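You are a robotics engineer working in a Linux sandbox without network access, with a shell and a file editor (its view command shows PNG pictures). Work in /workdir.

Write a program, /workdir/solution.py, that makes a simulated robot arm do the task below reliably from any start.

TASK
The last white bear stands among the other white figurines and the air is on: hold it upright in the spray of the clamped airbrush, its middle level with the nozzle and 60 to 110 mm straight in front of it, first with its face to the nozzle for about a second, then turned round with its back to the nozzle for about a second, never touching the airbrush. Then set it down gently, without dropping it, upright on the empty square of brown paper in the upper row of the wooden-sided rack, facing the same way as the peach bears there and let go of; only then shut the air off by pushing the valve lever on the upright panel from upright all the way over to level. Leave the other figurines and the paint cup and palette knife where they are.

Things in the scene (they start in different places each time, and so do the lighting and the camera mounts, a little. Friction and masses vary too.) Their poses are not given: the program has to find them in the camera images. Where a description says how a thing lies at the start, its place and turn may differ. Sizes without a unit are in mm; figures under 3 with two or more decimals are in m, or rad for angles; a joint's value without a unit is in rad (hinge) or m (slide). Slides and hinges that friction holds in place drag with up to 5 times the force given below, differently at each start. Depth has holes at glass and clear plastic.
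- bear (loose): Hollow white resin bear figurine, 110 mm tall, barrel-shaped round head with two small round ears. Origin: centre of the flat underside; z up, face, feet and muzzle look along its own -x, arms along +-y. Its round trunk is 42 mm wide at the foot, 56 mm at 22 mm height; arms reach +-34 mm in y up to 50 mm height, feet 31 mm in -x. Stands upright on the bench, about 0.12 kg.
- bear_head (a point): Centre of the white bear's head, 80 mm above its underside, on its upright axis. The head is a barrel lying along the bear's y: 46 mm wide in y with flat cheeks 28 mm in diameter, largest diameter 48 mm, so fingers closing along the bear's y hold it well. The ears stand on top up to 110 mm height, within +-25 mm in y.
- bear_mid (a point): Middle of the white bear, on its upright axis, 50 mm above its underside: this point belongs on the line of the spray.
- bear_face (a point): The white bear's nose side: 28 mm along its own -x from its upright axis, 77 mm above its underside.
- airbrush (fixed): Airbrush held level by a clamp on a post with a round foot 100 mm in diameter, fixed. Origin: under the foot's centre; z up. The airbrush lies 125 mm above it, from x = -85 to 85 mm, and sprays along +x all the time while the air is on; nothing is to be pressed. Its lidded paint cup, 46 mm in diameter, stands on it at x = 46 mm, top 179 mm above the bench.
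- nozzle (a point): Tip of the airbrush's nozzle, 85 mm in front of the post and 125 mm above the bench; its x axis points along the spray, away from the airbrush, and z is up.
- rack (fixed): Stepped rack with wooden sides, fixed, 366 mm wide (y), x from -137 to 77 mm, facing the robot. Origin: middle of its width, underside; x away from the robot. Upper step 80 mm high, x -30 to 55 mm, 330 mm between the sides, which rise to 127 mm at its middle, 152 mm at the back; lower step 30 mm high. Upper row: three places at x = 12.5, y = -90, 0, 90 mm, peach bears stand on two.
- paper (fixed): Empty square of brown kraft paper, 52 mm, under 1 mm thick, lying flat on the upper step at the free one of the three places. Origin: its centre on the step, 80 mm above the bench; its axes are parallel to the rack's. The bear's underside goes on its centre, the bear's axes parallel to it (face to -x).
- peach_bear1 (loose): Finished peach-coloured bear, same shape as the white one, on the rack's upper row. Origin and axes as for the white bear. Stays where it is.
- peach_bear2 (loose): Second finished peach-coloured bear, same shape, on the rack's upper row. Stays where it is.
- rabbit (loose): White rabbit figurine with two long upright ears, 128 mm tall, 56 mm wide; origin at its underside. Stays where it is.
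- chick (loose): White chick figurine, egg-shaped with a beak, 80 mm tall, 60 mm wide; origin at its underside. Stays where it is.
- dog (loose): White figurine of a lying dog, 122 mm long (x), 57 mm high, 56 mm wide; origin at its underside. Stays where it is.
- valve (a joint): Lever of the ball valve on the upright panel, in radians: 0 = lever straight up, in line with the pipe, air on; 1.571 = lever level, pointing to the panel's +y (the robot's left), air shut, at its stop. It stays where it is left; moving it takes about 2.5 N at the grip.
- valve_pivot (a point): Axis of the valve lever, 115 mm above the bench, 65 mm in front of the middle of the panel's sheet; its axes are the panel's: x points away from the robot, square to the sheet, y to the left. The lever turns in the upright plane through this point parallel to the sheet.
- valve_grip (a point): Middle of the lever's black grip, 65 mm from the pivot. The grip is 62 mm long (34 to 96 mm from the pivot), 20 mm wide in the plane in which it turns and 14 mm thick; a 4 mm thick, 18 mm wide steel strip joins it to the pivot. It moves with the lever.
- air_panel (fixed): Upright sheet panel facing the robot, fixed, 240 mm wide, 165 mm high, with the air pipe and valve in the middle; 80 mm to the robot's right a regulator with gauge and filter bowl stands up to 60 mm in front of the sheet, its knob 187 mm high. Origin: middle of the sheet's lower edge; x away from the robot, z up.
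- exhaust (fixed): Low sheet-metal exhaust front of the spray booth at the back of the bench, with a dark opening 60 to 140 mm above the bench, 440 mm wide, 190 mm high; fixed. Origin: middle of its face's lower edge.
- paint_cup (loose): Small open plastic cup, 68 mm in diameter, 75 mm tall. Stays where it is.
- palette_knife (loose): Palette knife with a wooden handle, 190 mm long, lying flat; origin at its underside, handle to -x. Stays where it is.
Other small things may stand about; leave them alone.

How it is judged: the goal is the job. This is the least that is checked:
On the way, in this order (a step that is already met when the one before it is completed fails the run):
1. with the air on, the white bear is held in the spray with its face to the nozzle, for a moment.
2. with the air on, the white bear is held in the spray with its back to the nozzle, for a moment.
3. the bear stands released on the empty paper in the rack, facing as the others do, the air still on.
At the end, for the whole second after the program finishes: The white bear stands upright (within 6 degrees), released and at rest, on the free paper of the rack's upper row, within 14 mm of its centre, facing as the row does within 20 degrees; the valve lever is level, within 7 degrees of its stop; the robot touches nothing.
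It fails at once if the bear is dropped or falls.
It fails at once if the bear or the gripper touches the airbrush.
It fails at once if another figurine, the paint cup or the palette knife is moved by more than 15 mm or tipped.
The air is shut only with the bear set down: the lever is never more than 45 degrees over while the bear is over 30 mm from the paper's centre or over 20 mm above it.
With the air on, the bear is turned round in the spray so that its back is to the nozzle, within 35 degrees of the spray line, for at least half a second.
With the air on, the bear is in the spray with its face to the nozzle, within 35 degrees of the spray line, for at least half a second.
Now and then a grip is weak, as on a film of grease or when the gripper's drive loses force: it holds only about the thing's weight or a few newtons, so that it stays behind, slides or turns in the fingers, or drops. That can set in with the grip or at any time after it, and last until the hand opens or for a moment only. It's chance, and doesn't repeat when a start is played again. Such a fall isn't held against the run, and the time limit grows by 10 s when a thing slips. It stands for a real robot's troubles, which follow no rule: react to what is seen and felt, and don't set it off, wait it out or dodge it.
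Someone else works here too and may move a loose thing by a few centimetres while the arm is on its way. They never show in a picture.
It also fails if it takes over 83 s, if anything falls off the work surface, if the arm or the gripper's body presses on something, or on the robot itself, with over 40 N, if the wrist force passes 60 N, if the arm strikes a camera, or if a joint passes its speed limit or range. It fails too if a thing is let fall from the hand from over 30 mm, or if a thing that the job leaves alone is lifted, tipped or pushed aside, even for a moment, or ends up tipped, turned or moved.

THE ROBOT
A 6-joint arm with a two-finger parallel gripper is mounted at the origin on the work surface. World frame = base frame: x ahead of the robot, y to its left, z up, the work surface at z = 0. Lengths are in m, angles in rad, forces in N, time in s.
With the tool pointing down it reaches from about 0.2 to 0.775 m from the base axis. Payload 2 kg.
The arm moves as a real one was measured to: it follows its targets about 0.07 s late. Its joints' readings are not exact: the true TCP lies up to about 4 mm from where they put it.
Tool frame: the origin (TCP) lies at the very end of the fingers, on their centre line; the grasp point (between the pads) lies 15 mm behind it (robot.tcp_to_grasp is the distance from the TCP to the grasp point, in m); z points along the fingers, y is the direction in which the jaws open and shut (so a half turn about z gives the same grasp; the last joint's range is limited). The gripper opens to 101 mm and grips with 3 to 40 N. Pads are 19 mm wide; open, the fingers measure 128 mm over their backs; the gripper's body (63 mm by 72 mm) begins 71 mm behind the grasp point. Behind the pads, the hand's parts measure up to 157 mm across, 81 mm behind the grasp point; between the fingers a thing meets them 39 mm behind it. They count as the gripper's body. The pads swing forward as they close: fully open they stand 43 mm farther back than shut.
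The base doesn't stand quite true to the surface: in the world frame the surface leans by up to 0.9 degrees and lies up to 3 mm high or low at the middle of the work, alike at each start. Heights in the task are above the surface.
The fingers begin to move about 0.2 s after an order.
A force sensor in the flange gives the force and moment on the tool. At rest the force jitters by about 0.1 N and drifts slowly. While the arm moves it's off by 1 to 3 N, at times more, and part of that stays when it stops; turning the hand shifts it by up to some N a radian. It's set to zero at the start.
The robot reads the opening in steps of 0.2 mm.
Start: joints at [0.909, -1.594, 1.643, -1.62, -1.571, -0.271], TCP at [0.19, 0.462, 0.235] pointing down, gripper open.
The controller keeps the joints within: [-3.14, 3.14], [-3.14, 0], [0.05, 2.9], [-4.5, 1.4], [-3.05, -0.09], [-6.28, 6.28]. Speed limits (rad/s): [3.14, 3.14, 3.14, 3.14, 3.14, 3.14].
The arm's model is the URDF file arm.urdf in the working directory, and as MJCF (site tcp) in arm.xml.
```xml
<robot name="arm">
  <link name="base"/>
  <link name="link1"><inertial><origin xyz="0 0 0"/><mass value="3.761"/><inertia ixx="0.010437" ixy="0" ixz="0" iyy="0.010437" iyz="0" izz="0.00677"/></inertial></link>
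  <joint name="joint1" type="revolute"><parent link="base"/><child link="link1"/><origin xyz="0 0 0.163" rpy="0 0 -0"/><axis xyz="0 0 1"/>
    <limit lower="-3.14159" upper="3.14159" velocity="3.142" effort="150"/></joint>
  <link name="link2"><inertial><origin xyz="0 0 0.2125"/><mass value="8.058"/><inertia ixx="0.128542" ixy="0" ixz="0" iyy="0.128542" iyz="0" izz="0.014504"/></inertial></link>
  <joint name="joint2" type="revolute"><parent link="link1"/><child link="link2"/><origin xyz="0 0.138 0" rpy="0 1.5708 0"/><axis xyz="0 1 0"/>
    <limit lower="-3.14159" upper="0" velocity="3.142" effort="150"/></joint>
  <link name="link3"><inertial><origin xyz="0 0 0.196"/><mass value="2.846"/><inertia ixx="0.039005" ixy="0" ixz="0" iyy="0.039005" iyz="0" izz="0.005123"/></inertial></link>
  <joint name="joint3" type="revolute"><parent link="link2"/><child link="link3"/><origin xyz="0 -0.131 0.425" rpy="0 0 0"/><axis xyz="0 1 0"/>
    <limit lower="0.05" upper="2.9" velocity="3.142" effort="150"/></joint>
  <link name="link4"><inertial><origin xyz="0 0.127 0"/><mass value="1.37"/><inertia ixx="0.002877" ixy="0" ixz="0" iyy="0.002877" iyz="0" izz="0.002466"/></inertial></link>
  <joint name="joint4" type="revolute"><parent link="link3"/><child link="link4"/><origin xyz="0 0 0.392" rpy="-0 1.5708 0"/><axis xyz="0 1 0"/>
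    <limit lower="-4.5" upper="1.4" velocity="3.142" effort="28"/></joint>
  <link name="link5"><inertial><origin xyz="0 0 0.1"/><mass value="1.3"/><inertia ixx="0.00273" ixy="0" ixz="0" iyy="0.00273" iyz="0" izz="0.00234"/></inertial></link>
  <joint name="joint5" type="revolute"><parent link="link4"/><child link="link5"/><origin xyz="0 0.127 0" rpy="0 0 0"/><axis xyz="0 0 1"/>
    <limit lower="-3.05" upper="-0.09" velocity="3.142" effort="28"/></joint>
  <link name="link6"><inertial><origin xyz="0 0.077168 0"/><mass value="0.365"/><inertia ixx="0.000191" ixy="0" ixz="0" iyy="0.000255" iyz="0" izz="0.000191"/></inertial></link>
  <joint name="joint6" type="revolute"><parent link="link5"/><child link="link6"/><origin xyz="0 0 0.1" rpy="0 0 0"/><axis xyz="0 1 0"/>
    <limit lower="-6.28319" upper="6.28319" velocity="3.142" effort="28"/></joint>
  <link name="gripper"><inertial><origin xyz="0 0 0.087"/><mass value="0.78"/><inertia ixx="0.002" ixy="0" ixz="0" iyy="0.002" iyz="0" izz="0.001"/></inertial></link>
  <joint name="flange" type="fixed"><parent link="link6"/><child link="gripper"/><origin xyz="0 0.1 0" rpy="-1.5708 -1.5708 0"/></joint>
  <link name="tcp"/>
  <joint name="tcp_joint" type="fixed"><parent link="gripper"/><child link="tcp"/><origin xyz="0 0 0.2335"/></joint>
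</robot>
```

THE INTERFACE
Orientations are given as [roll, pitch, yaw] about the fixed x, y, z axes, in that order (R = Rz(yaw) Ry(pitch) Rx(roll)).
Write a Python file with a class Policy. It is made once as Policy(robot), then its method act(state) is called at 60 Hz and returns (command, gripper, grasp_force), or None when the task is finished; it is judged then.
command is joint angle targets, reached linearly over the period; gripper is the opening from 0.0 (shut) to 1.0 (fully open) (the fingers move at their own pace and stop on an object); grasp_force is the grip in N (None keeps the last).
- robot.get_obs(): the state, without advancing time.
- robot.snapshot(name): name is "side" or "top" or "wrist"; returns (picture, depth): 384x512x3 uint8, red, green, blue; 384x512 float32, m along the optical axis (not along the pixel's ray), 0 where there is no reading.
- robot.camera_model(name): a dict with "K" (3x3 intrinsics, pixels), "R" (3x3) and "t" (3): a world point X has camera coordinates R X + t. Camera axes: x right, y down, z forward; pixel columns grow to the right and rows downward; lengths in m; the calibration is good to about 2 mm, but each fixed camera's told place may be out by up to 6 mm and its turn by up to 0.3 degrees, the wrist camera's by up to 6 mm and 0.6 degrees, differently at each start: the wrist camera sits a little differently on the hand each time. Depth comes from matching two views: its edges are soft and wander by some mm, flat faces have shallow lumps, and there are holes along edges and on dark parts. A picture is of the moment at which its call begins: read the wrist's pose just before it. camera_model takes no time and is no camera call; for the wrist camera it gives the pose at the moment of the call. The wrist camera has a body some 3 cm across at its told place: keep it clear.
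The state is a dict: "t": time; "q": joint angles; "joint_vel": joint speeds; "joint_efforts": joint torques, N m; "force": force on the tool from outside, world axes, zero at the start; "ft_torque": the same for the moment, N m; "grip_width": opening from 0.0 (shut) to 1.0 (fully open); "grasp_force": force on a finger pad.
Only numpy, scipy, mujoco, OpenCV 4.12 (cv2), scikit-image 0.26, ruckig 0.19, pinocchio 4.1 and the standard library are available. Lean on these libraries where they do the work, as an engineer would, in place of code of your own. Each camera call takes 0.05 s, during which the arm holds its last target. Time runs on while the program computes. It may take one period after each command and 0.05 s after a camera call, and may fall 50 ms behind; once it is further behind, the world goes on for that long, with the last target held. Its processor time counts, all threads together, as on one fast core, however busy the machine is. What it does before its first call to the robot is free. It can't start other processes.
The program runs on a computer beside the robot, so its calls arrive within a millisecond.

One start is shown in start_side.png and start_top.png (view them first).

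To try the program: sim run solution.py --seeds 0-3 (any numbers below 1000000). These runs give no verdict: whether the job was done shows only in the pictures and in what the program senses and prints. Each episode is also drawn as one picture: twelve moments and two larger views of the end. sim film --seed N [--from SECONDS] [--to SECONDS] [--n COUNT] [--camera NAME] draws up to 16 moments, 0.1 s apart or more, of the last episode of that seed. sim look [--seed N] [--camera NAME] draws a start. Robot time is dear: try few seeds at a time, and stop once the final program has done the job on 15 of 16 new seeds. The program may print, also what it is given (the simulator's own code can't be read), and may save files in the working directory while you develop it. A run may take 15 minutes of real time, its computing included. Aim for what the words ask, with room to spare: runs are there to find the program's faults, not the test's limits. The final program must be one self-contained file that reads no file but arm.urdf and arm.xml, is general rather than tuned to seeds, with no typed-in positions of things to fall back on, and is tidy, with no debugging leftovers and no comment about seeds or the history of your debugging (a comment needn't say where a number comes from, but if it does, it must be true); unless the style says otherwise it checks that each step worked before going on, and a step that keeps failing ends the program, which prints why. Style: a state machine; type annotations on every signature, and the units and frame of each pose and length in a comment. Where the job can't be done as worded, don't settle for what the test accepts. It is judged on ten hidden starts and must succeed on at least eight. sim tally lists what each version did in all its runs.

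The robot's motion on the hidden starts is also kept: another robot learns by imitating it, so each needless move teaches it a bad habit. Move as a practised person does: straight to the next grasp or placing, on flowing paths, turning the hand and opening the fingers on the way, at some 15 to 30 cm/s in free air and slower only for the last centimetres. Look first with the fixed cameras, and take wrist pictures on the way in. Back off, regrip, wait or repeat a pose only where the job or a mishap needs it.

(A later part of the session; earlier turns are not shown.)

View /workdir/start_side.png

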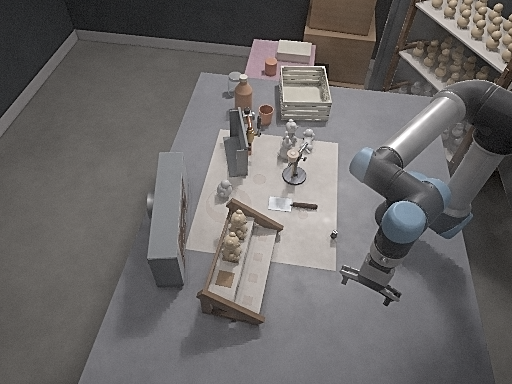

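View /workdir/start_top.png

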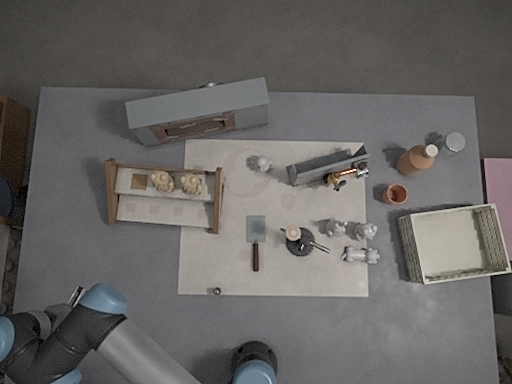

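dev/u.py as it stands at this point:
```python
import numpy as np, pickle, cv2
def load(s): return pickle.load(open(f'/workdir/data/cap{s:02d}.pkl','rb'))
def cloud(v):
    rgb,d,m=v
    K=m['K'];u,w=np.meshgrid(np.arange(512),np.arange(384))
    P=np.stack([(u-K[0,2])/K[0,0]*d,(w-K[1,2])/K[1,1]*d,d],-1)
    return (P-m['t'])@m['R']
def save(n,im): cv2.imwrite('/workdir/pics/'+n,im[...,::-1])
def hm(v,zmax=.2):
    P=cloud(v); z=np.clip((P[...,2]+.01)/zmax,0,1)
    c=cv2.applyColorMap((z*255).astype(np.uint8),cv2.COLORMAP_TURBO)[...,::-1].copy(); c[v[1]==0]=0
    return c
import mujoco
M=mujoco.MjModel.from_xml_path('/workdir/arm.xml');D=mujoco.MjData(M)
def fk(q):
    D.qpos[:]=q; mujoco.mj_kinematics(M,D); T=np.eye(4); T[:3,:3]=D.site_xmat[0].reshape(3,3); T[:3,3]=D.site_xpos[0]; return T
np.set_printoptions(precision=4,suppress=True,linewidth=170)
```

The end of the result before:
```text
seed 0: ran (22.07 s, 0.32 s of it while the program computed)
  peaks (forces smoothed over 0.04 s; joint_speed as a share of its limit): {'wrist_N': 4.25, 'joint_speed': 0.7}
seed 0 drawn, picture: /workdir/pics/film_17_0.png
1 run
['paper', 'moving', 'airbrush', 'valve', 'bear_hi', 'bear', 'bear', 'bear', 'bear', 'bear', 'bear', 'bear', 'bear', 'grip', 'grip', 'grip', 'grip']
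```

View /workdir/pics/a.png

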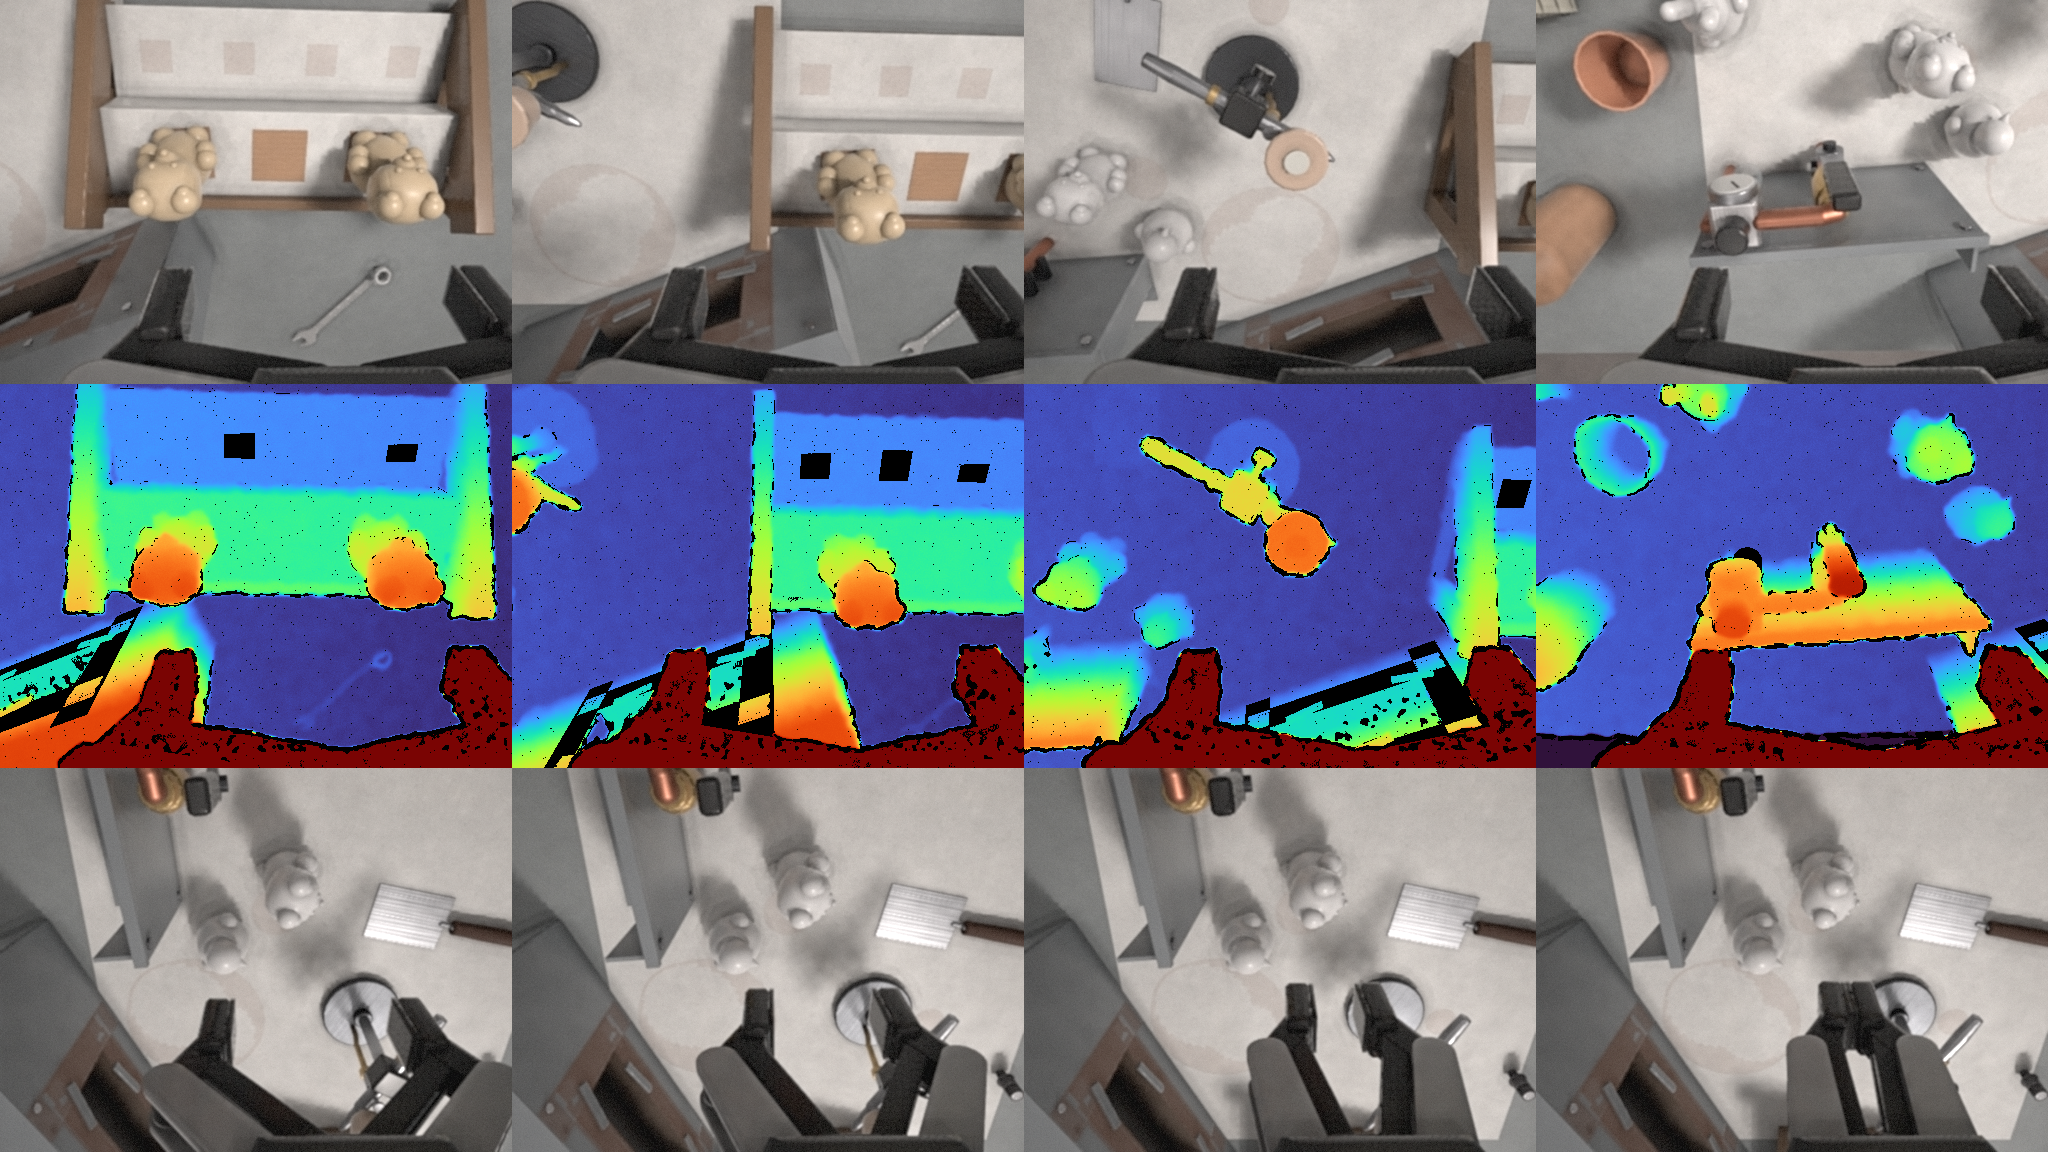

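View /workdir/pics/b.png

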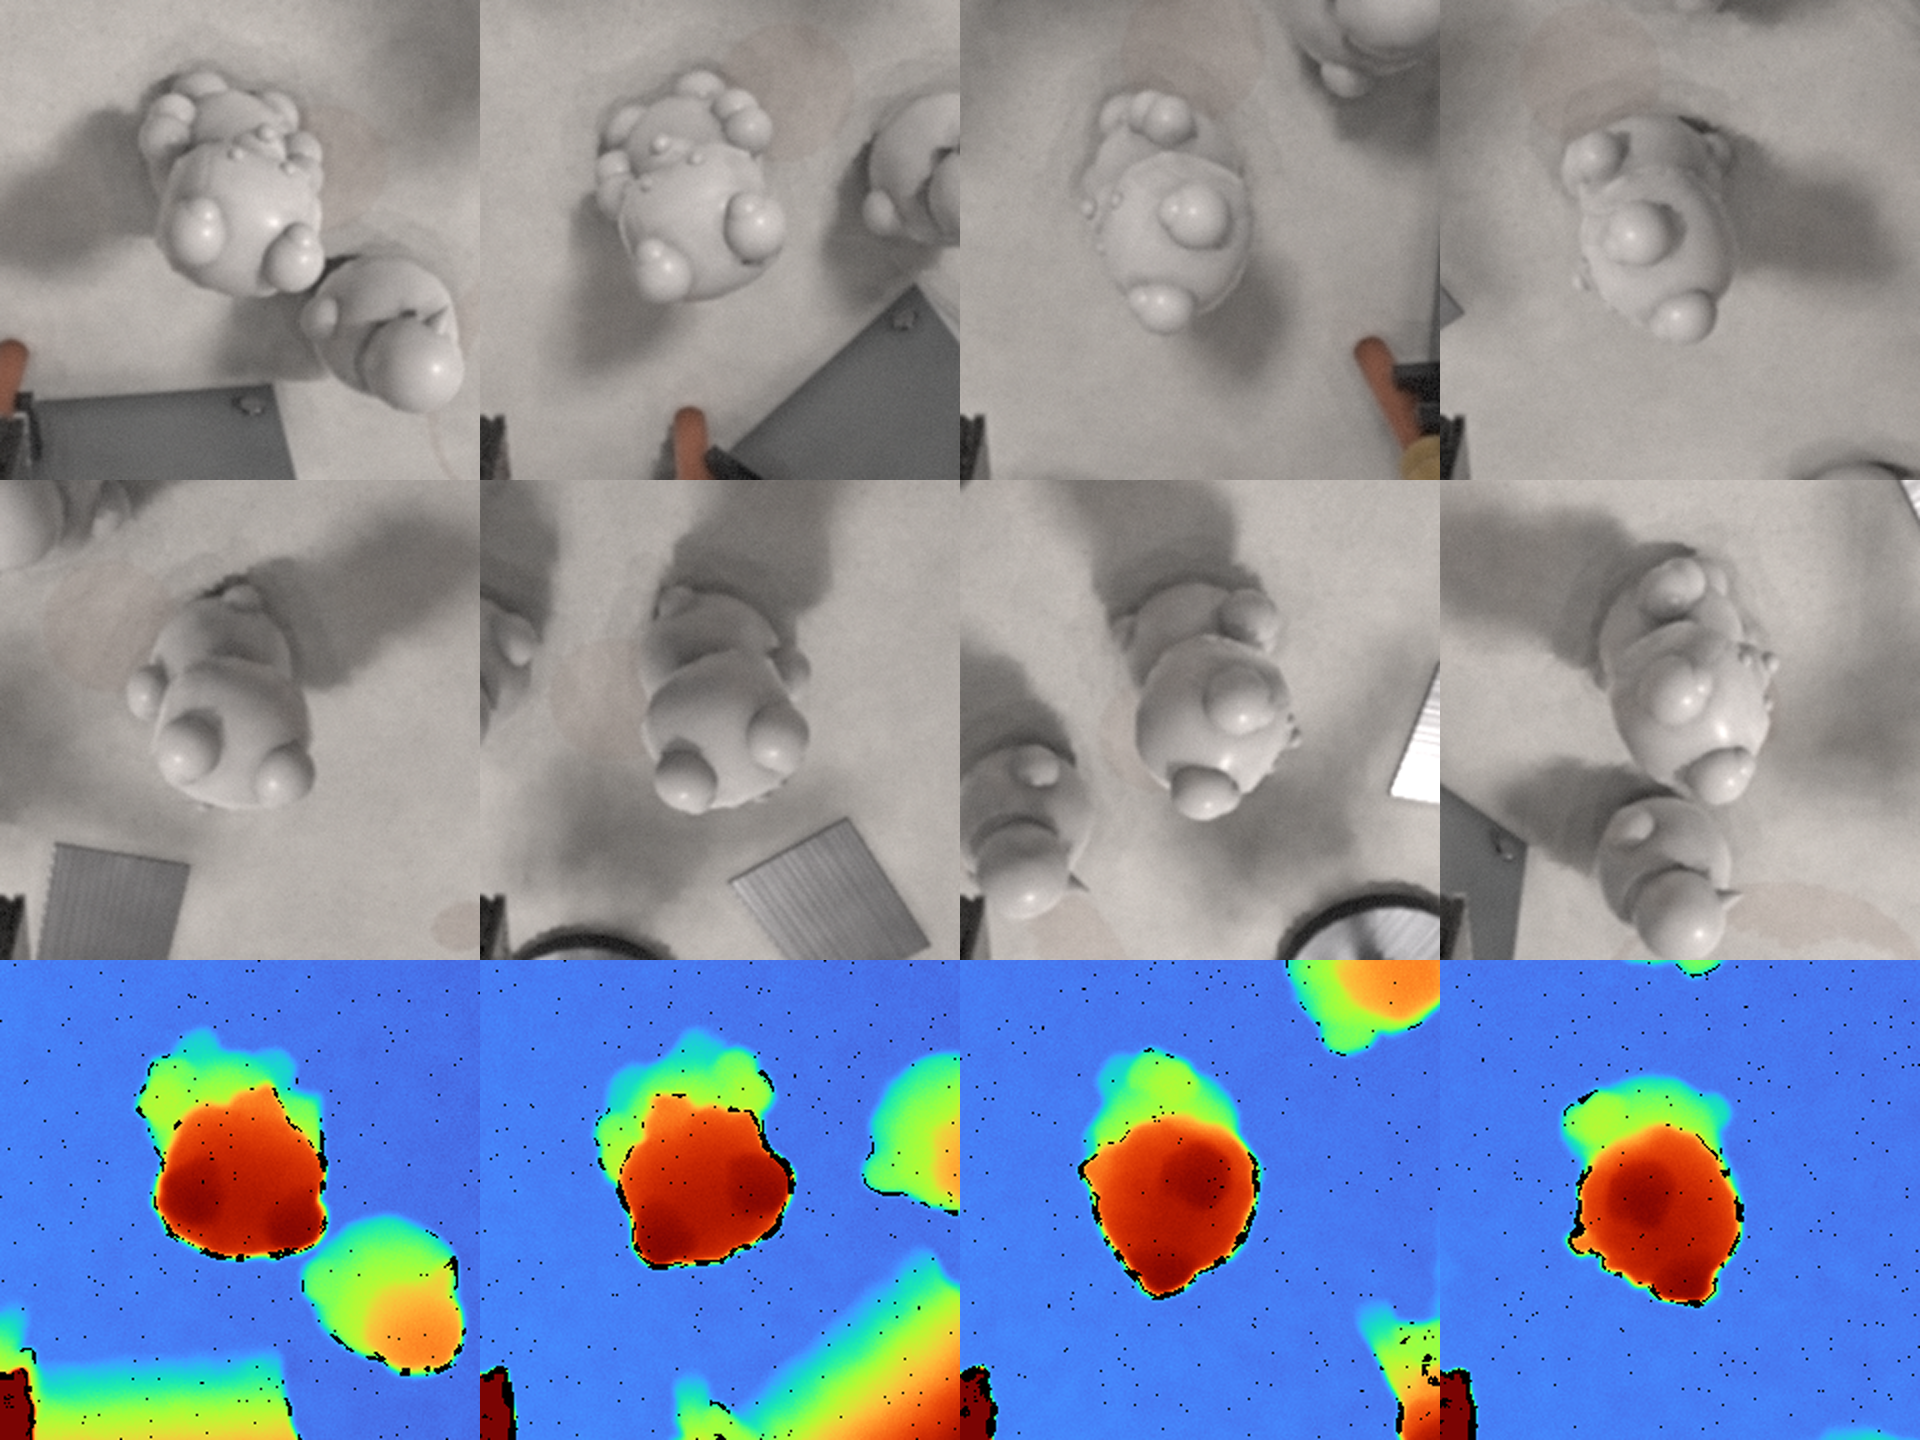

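```bash
cd /workdir/dev; cat > fitmodel.py <<'E'
from u import *
from scipy.optimize import least_squares
from scipy.spatial.transform import Rotation as Rot
S,L=pickle.load(open('../data/explore.pkl','rb'))
views=[];tab=[]
rng=np.random.default_rng(0)
for tag,st,v in S:
    if tag!='bear':continue
    T=fk(st['q']);P=cloud(v);d=v[1]
    edge=cv2.dilate(d,np.ones((5,5)))-cv2.erode(d,np.ones((5,5)))
    r=np.hypot(P[...,0]-.535,P[...,1]+.152)
    k=(d>0)&(edge<.012)&(r<.048)&(P[...,2]>.016)
    views.append((T,((P[k]-T[:3,3])@T[:3,:3])[::4]))
    k=(d>0)&(edge<.012)&(r<.12)&(abs(P[...,2])<.011)
    tab.append(((P[k]-T[:3,3])@T[:3,:3])[::100]); print(np.median(P[k][:,2]))
def ell(p,c,r):
    q=(p-c)/r;k0=np.linalg.norm(q,axis=1);return k0*(k0-1)/np.linalg.norm(q/r,axis=1)
E0=np.array([[0,0,24,28,28,33],[0,0,80,24,28.3,24],[0,16,101,8,9,9],[-20,0,75,8,9,7],[-8,25,36,9,9,14],[-20,14,8,11,9,8],[27,0,14,6,6,6]],float)
def sdf(p,E):
    p=p.copy();p[:,1]=abs(p[:,1]);d=[ell(p,e[:3],e[3:]) for e in E];d[1]=np.maximum(d[1],p[:,1]-23);return np.min(d,0)
def W(x,T,p): return ((p-c0)@Rot.from_rotvec(x[7:10]/1e3).as_matrix().T+c0+x[4:7]/1e3)@T[:3,:3].T+T[:3,3]
c0=np.array([.0996,-.0215,-.174])
def pts(x): return (np.vstack([W(x,T,p) for T,p in views])*1e3-x[:3])@Rot.from_euler('z',x[3]).as_matrix()
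def res(x):
    E=x[13:].reshape(-1,6)
    t=np.vstack([W(x,T,p) for (T,_),p in zip(views,tab)])*1e3-x[:3]
    return np.r_[sdf(pts(x),E),t[:,2]-t[:,:2]@x[10:12]/1e3-x[12],(E-E0).ravel()*.3,E[[0,1,3,6],1]*30,E[1,0]*30,(E[1,2]-80)*30,x[4:10]*.2,x[6]*10]
x=np.r_[535,-152,4,-.4,np.zeros(9),E0.ravel()]
r=least_squares(res,x,loss='soft_l1',f_scale=1,max_nfev=40);x=r.x
print(x[:13]);print(x[13:].reshape(-1,6).round(1));p=pts(x);e=sdf(p,x[13:].reshape(-1,6));print(e.std(),np.median(abs(e)))
im=np.zeros((800,1800,3),np.uint8);col=cv2.applyColorMap((np.clip(e/6+.5,0,1)*255).astype(np.uint8)[:,None],cv2.COLORMAP_TURBO)[:,0,::-1]
for j,(a,b,o) in enumerate([(0,2,760),(1,2,760),(0,1,400)]):
    for q,c in zip(p,col): cv2.circle(im,(int(300+600*j+q[a]*6),int(o-q[b]*6)),1,c.tolist(),-1)
save('a.png',im)
# fingers
im=np.zeros((700,2000,3),np.uint8)
for j,(tag,st,v) in enumerate([S[4]]+S[13:]):
    T=fk(st['q']);P=((cloud(v)-T[:3,3])@T[:3,:3])[(v[1]>0)&(v[1]<.23)];P=W(x,np.eye(4),P)*1e3
    print(st['grip_width'],np.percentile(P[:,2],[99,99.9]))
    cv2.line(im,(400*j,300),(400*j+390,300),(255,0,0));cv2.line(im,(400*j,650),(400*j+390,650),(255,0,0))
    for q in P:
        cv2.circle(im,(int(200+400*j+q[1]*2.5),int(300+q[2]*2.5)),0,(255,255,255));cv2.circle(im,(int(200+400*j+q[0]*2.5),int(650+q[2]*2.5)),0,(255,255,255))
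save('b.png',im)
for i in list(range(155,215,2)): st,q,g=L[i];print(i,round(st['t'],3),q[0].round(4),st['q'][0].round(4),st['joint_vel'][0].round(3),st['force'],st['ft_torque'])
for i in range(len(L)-216,len(L)-100,4): print(L[i][0]['t'],L[i][2],L[i][0]['grip_width'])
E
python fitmodel.py
```

View /workdir/pics/a.png

View /workdir/pics/b.png

```text
0.0091146746013319
0.009098489830105354
0.009157104801975529
0.009167507692635966
0.009225148875928133
0.009284427900013176
0.009265337084221325
0.00931071570798223
[ 480.753  -134.03      6.6091   -0.9036    2.2859  -42.8588  -27.4168 -172.9869    2.8502    3.9041    6.3059 -171.5494   32.2661]
[[  -0.6    0.3  -31.1  -25.7   24.8   88.1]
 [  -2.3   -0.8   77.2   46.4  -17.7   18.9]
 [  76.1   -5.4 -120.9  -82.9  -19.2  433.6]
 [ -48.7    0.    97.1   33.2   12.1   15.1]
 [  33.7   31.9   22.2   48.8    0.    29.5]
 [ -23.8   15.2   14.3   14.5   13.3    9.3]
 [  27.     0.    14.     6.     6.     6. ]]
13.833289616469113 8.04237724880009
0.999404761904762 [-61.3277 -13.1674]
0.6995833333333333 [29.6814 46.7368]
0.4605952380952381 [31.6017 47.206 ]
0.19988095238095238 [31.7134 49.3646]
-0.0 [31.4677 47.4846]
155 2.692 0.4455 0.4661 -0.216 [-7.9325 -6.1292 -0.5755] [-0.1139  0.2549 -0.0488]
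157 2.725 0.4346 0.4583 -0.253 [-6.99   -5.7095 -1.3248] [-0.1146  0.2369 -0.0401]
159 2.758 0.4224 0.4492 -0.291 [-6.0196 -4.7353 -1.2699] [-0.088   0.2023 -0.0479]
161 2.792 0.4089 0.4389 -0.331 [-6.8384 -5.5451 -0.5028] [-0.1077  0.2276 -0.0475]
163 2.825 0.394 0.4273 -0.369 [-7.407  -5.7898  0.2881] [-0.1213  0.239  -0.0433]
165 2.858 0.3778 0.4143 -0.409 [-7.6265 -5.8539 -0.0079] [-0.101   0.2445 -0.0596]
167 2.892 0.3604 0.3999 -0.45 [-7.2765 -6.8206  0.2335] [-0.1092  0.2325 -0.0552]
169 2.925 0.3417 0.3843 -0.489 [-5.9549 -6.3507 -0.8654] [-0.1286  0.2214 -0.0508]
171 2.958 0.3218 0.3673 -0.526 [-7.5467 -6.0798  0.07  ] [-0.1363  0.2358 -0.0515]
173 2.992 0.3008 0.3492 -0.564 [-7.463  -7.1948 -0.4052] [-0.1429  0.2443 -0.054 ]
175 3.025 0.2788 0.3298 -0.6 [-7.0408 -7.4865  0.8832] [-0.1743  0.2256 -0.0511]
177 3.058 0.2558 0.3093 -0.633 [-6.3778 -6.0563  0.4724] [-0.1622  0.2079 -0.0458]
179 3.092 0.2322 0.2877 -0.662 [-7.5195 -4.8339  0.0799] [-0.1888  0.2547 -0.0548]
181 3.175 0.2079 0.2406 -0.288 [ -8.7167 -11.3594  -0.1742] [-0.9676  0.3834 -0.0547]
183 3.208 0.1832 0.2299 -0.399 [-6.9093 -3.0239 -0.5162] [ 0.4265  0.1568 -0.0582]
185 3.242 0.1582 0.2134 -0.583 [-6.6745 -4.3805  0.1208] [ 0.1662  0.1884 -0.0575]
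187 3.275 0.1333 0.1922 -0.684 [-7.0422 -5.387   0.3783] [-0.067   0.2347 -0.0493]
189 3.308 0.1085 0.1685 -0.728 [-6.2775 -7.6713 -0.8871] [-0.2053  0.2395 -0.045 ]
191 3.342 0.0841 0.1439 -0.743 [-7.4709 -7.9036 -0.8204] [-0.2584  0.2554 -0.048 ]
193 3.375 0.0604 0.1192 -0.741 [-7.6572 -7.2383 -0.5651] [-0.2635  0.245  -0.0569]
195 3.408 0.0375 0.0947 -0.729 [-8.5075 -7.4282 -0.3478] [-0.285   0.2701 -0.0641]
197 3.442 0.0157 0.0707 -0.709 [-7.7583 -7.2091  0.9916] [-0.3204  0.2617 -0.0579]
199 3.475 -0.0049 0.0475 -0.684 [-7.2838 -7.3518 -0.7888] [-0.3283  0.2589 -0.0554]
201 3.508 -0.024 0.0252 -0.649 [-6.5599 -6.831  -1.3066] [-0.3137  0.2508 -0.0536]
203 3.542 -0.0415 0.0042 -0.611 [-7.015  -7.8068 -1.5794] [-0.3458  0.2652 -0.0569]
205 3.575 -0.0574 -0.0155 -0.568 [-7.3822 -7.4597 -0.7832] [-0.3308  0.2746 -0.0533]
207 3.608 -0.0714 -0.0336 -0.521 [-7.6826 -7.463  -2.2792] [-0.3562  0.2762 -0.0542]
209 3.642 -0.0835 -0.0502 -0.47 [-8.0192 -7.4987 -1.7402] [-0.3448  0.2682 -0.0471]
211 3.675 -0.0939 -0.0649 -0.416 [-8.3051 -7.2128 -0.431 ] [-0.3456  0.2783 -0.0637]
213 3.708 -0.1023 -0.0779 -0.361 [-7.2382 -8.245  -0.3138] [-0.3582  0.2573 -0.0427]
16.7083 0.7 0.999404761904762
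16.775 0.7 0.999404761904762
16.8417 0.7 0.999404761904762
16.9083 0.7 0.999404761904762
16.975 0.7 0.9624702380952381
17.0417 0.7 0.9103273809523811
17.1083 0.7 0.8408035714285715
17.175 0.7 0.7582440476190476
17.2417 0.7 0.7017559523809525
17.3083 0.7 0.6995833333333333
17.375 0.7 0.6995833333333333
17.4417 0.7 0.6995833333333333
17.5083 0.7 0.6995833333333333
17.575 0.7 0.6995833333333333
17.6917 0.46 0.6995833333333333
17.7583 0.46 0.6995833333333333
17.825 0.46 0.6995833333333333
17.8917 0.46 0.6691666666666667
17.9583 0.46 0.5866071428571429
18.025 0.46 0.5040476190476191
18.0917 0.46 0.4605952380952381
18.1583 0.46 0.4605952380952381
18.225 0.46 0.4605952380952381
18.2917 0.46 0.4605952380952381
18.3583 0.46 0.4605952380952381
18.425 0.46 0.4605952380952381
18.4917 0.46 0.4605952380952381
18.5583 0.2 0.4605952380952381
18.675 0.2 0.4605952380952381
```

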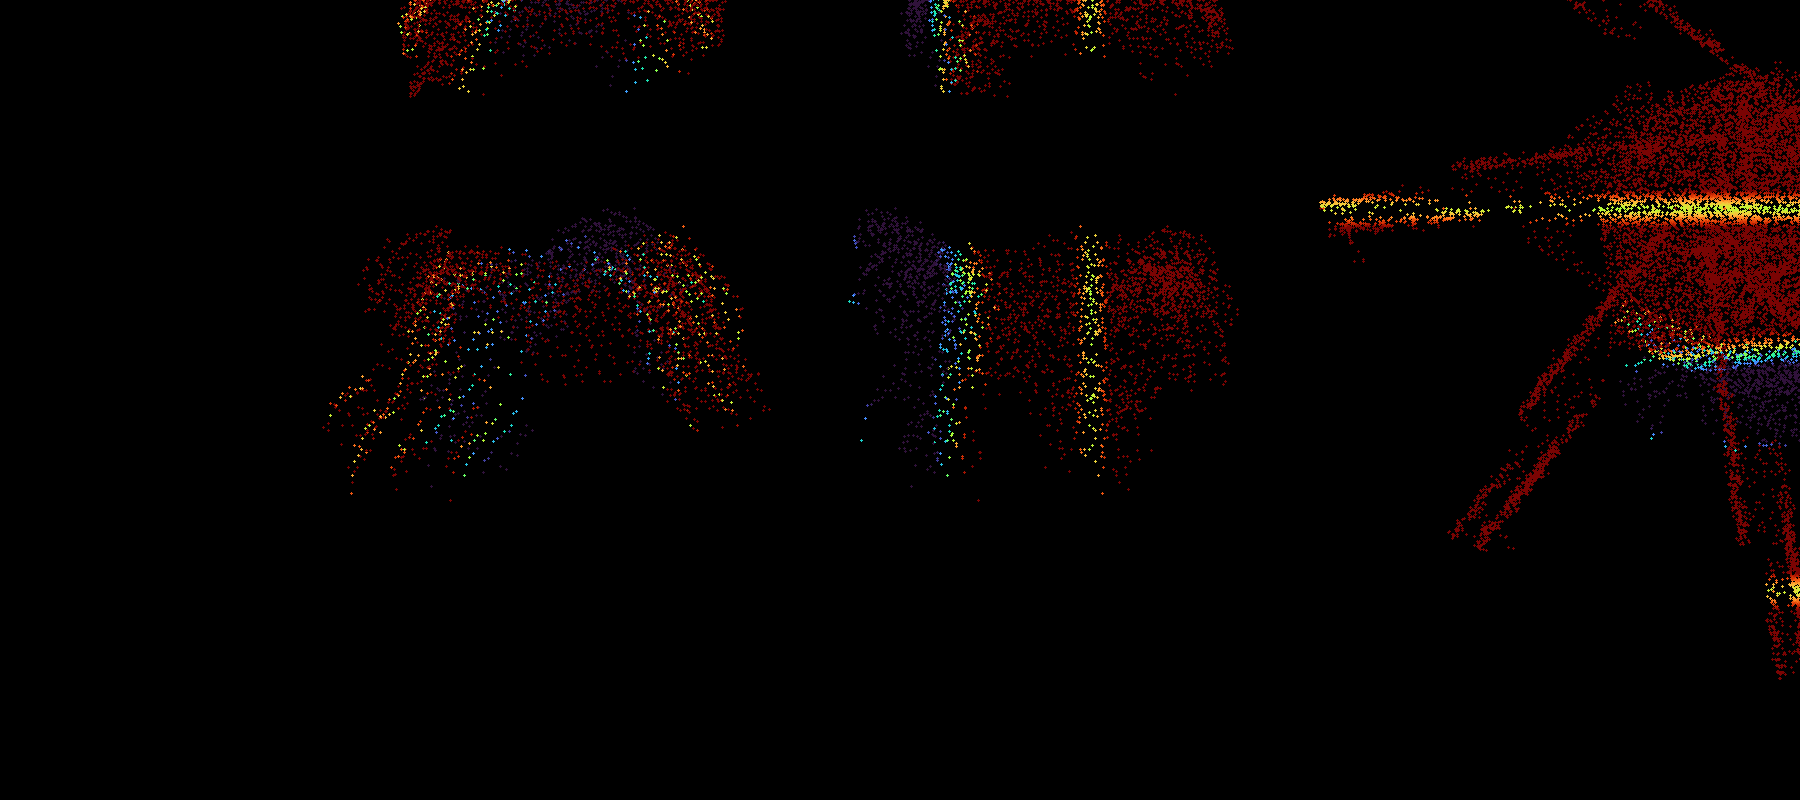

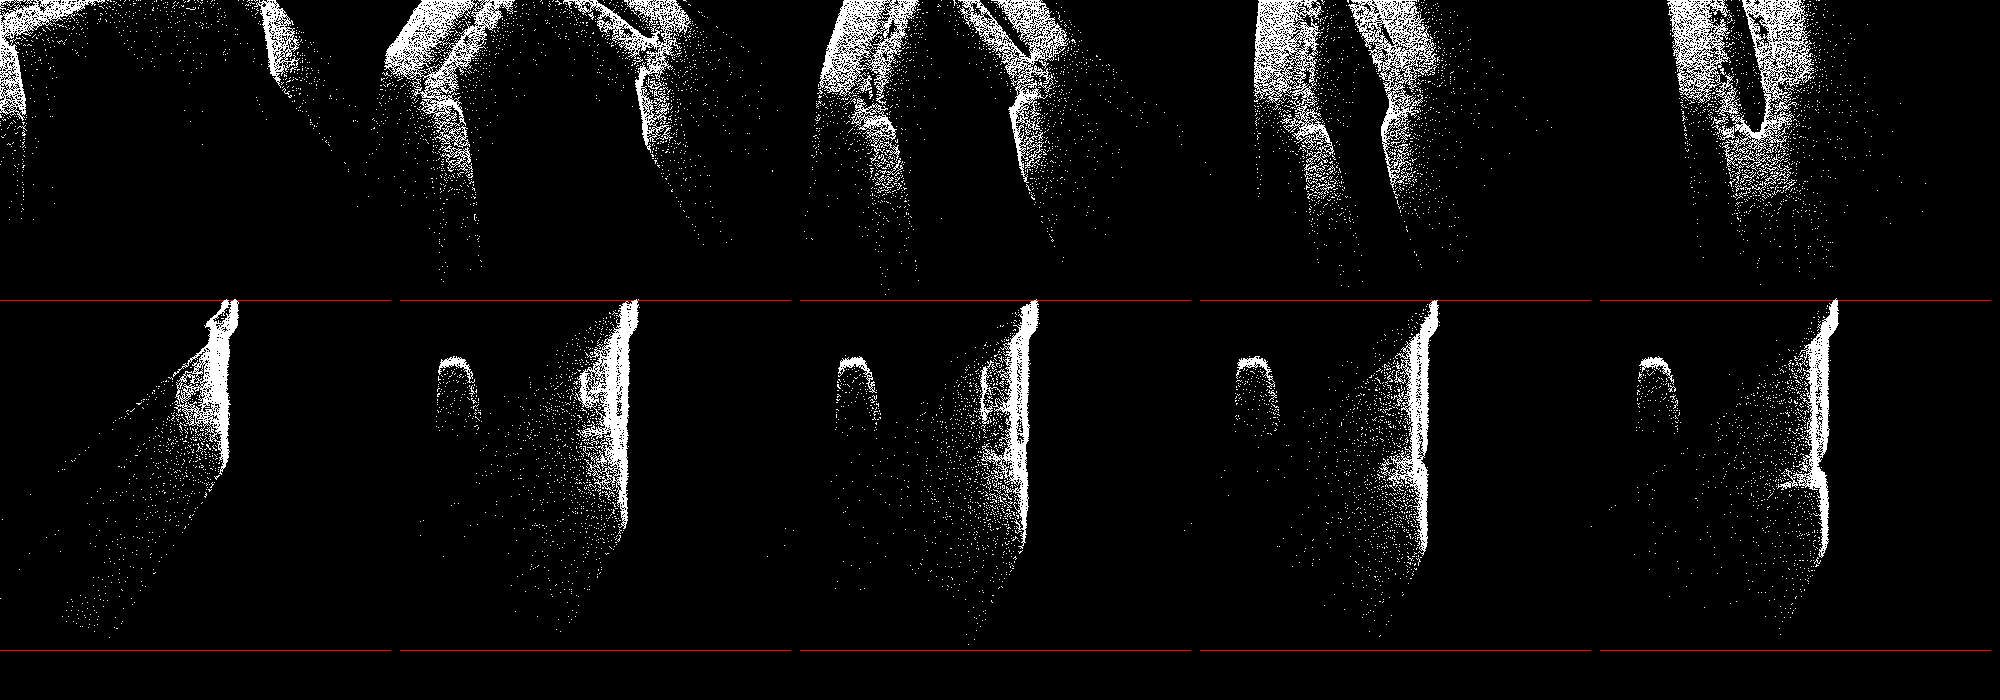

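```bash
cd /workdir/dev; python - <<'E'
t=open('fitmodel.py').read()
t=t.replace("abs(P[...,2])<.011","abs(P[...,2]-.009)<.003").replace("P[...,2]>.016","P[...,2]>.014").replace("x=np.r_[535,-152,4,","x=np.r_[535,-152,9,")
t=t.replace("r=least_squares(res,x,loss='soft_l1',f_scale=1,max_nfev=40);x=r.x","""sc=np.ones(len(x));sc[3]=.03;x0=x.copy()
r=least_squares(lambda y:res(x0+np.r_[y,np.zeros(42)]*sc),np.zeros(13),loss='cauchy',f_scale=2);x0=x0+np.r_[r.x,np.zeros(42)]*sc;print(x0[:13])
r=least_squares(lambda y:res(x0+y*sc),np.zeros(55),loss='cauchy',f_scale=.8,max_nfev=40);x=x0+r.x*sc""").replace("x[6]*10]","x[6]*10,x[12]*10]").replace("ravel()*.3","ravel()*.5")
t=t[:t.index('for i in list(range(155')]
open('fitmodel.py','w').write(t)
E
python fitmodel.py
```

View /workdir/pics/a.png

View /workdir/pics/b.png

```text
0.009375537662147186
0.009319514922547211
0.009252908853988018
0.009208286570944323
0.00924601709708243
0.00930988223456786
0.009328275340452974
0.009488443135587938
[ 528.9835 -151.4093    8.5543   -0.2974    1.9695   -3.1595   -0.       -8.5731    5.2001    0.2891   -0.3339   -7.4686    0.4309]
[ 537.4676 -154.1062    7.643    -0.3107    2.5856   -3.2041    0.0669  -10.0319   -2.11      0.1413    0.2981   -7.9198    1.9608]
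[[ -8.6   0.   22.4  26.1  26.   36.9]
 [ -8.7   3.5  80.   23.   22.8  25.5]
 [ -8.8  16.6 -30.6  16.7   0.2 187. ]
 [-29.1  -0.   76.    8.7   6.9   7.9]
 [-16.5  24.4  27.   12.3  11.7  23.8]
 [-27.6  13.7  11.4  10.2   9.3  13.6]
 [ 17.3   0.   14.3   5.9   7.   14.2]]
7.468463402040701 2.341457514154597
0.999404761904762 [-32.4178   5.8528]
0.6995833333333333 [55.5413 72.9813]
0.4605952380952381 [57.1987 73.4441]
0.19988095238095238 [57.465  75.0797]
-0.0 [57.1578 73.6181]
```

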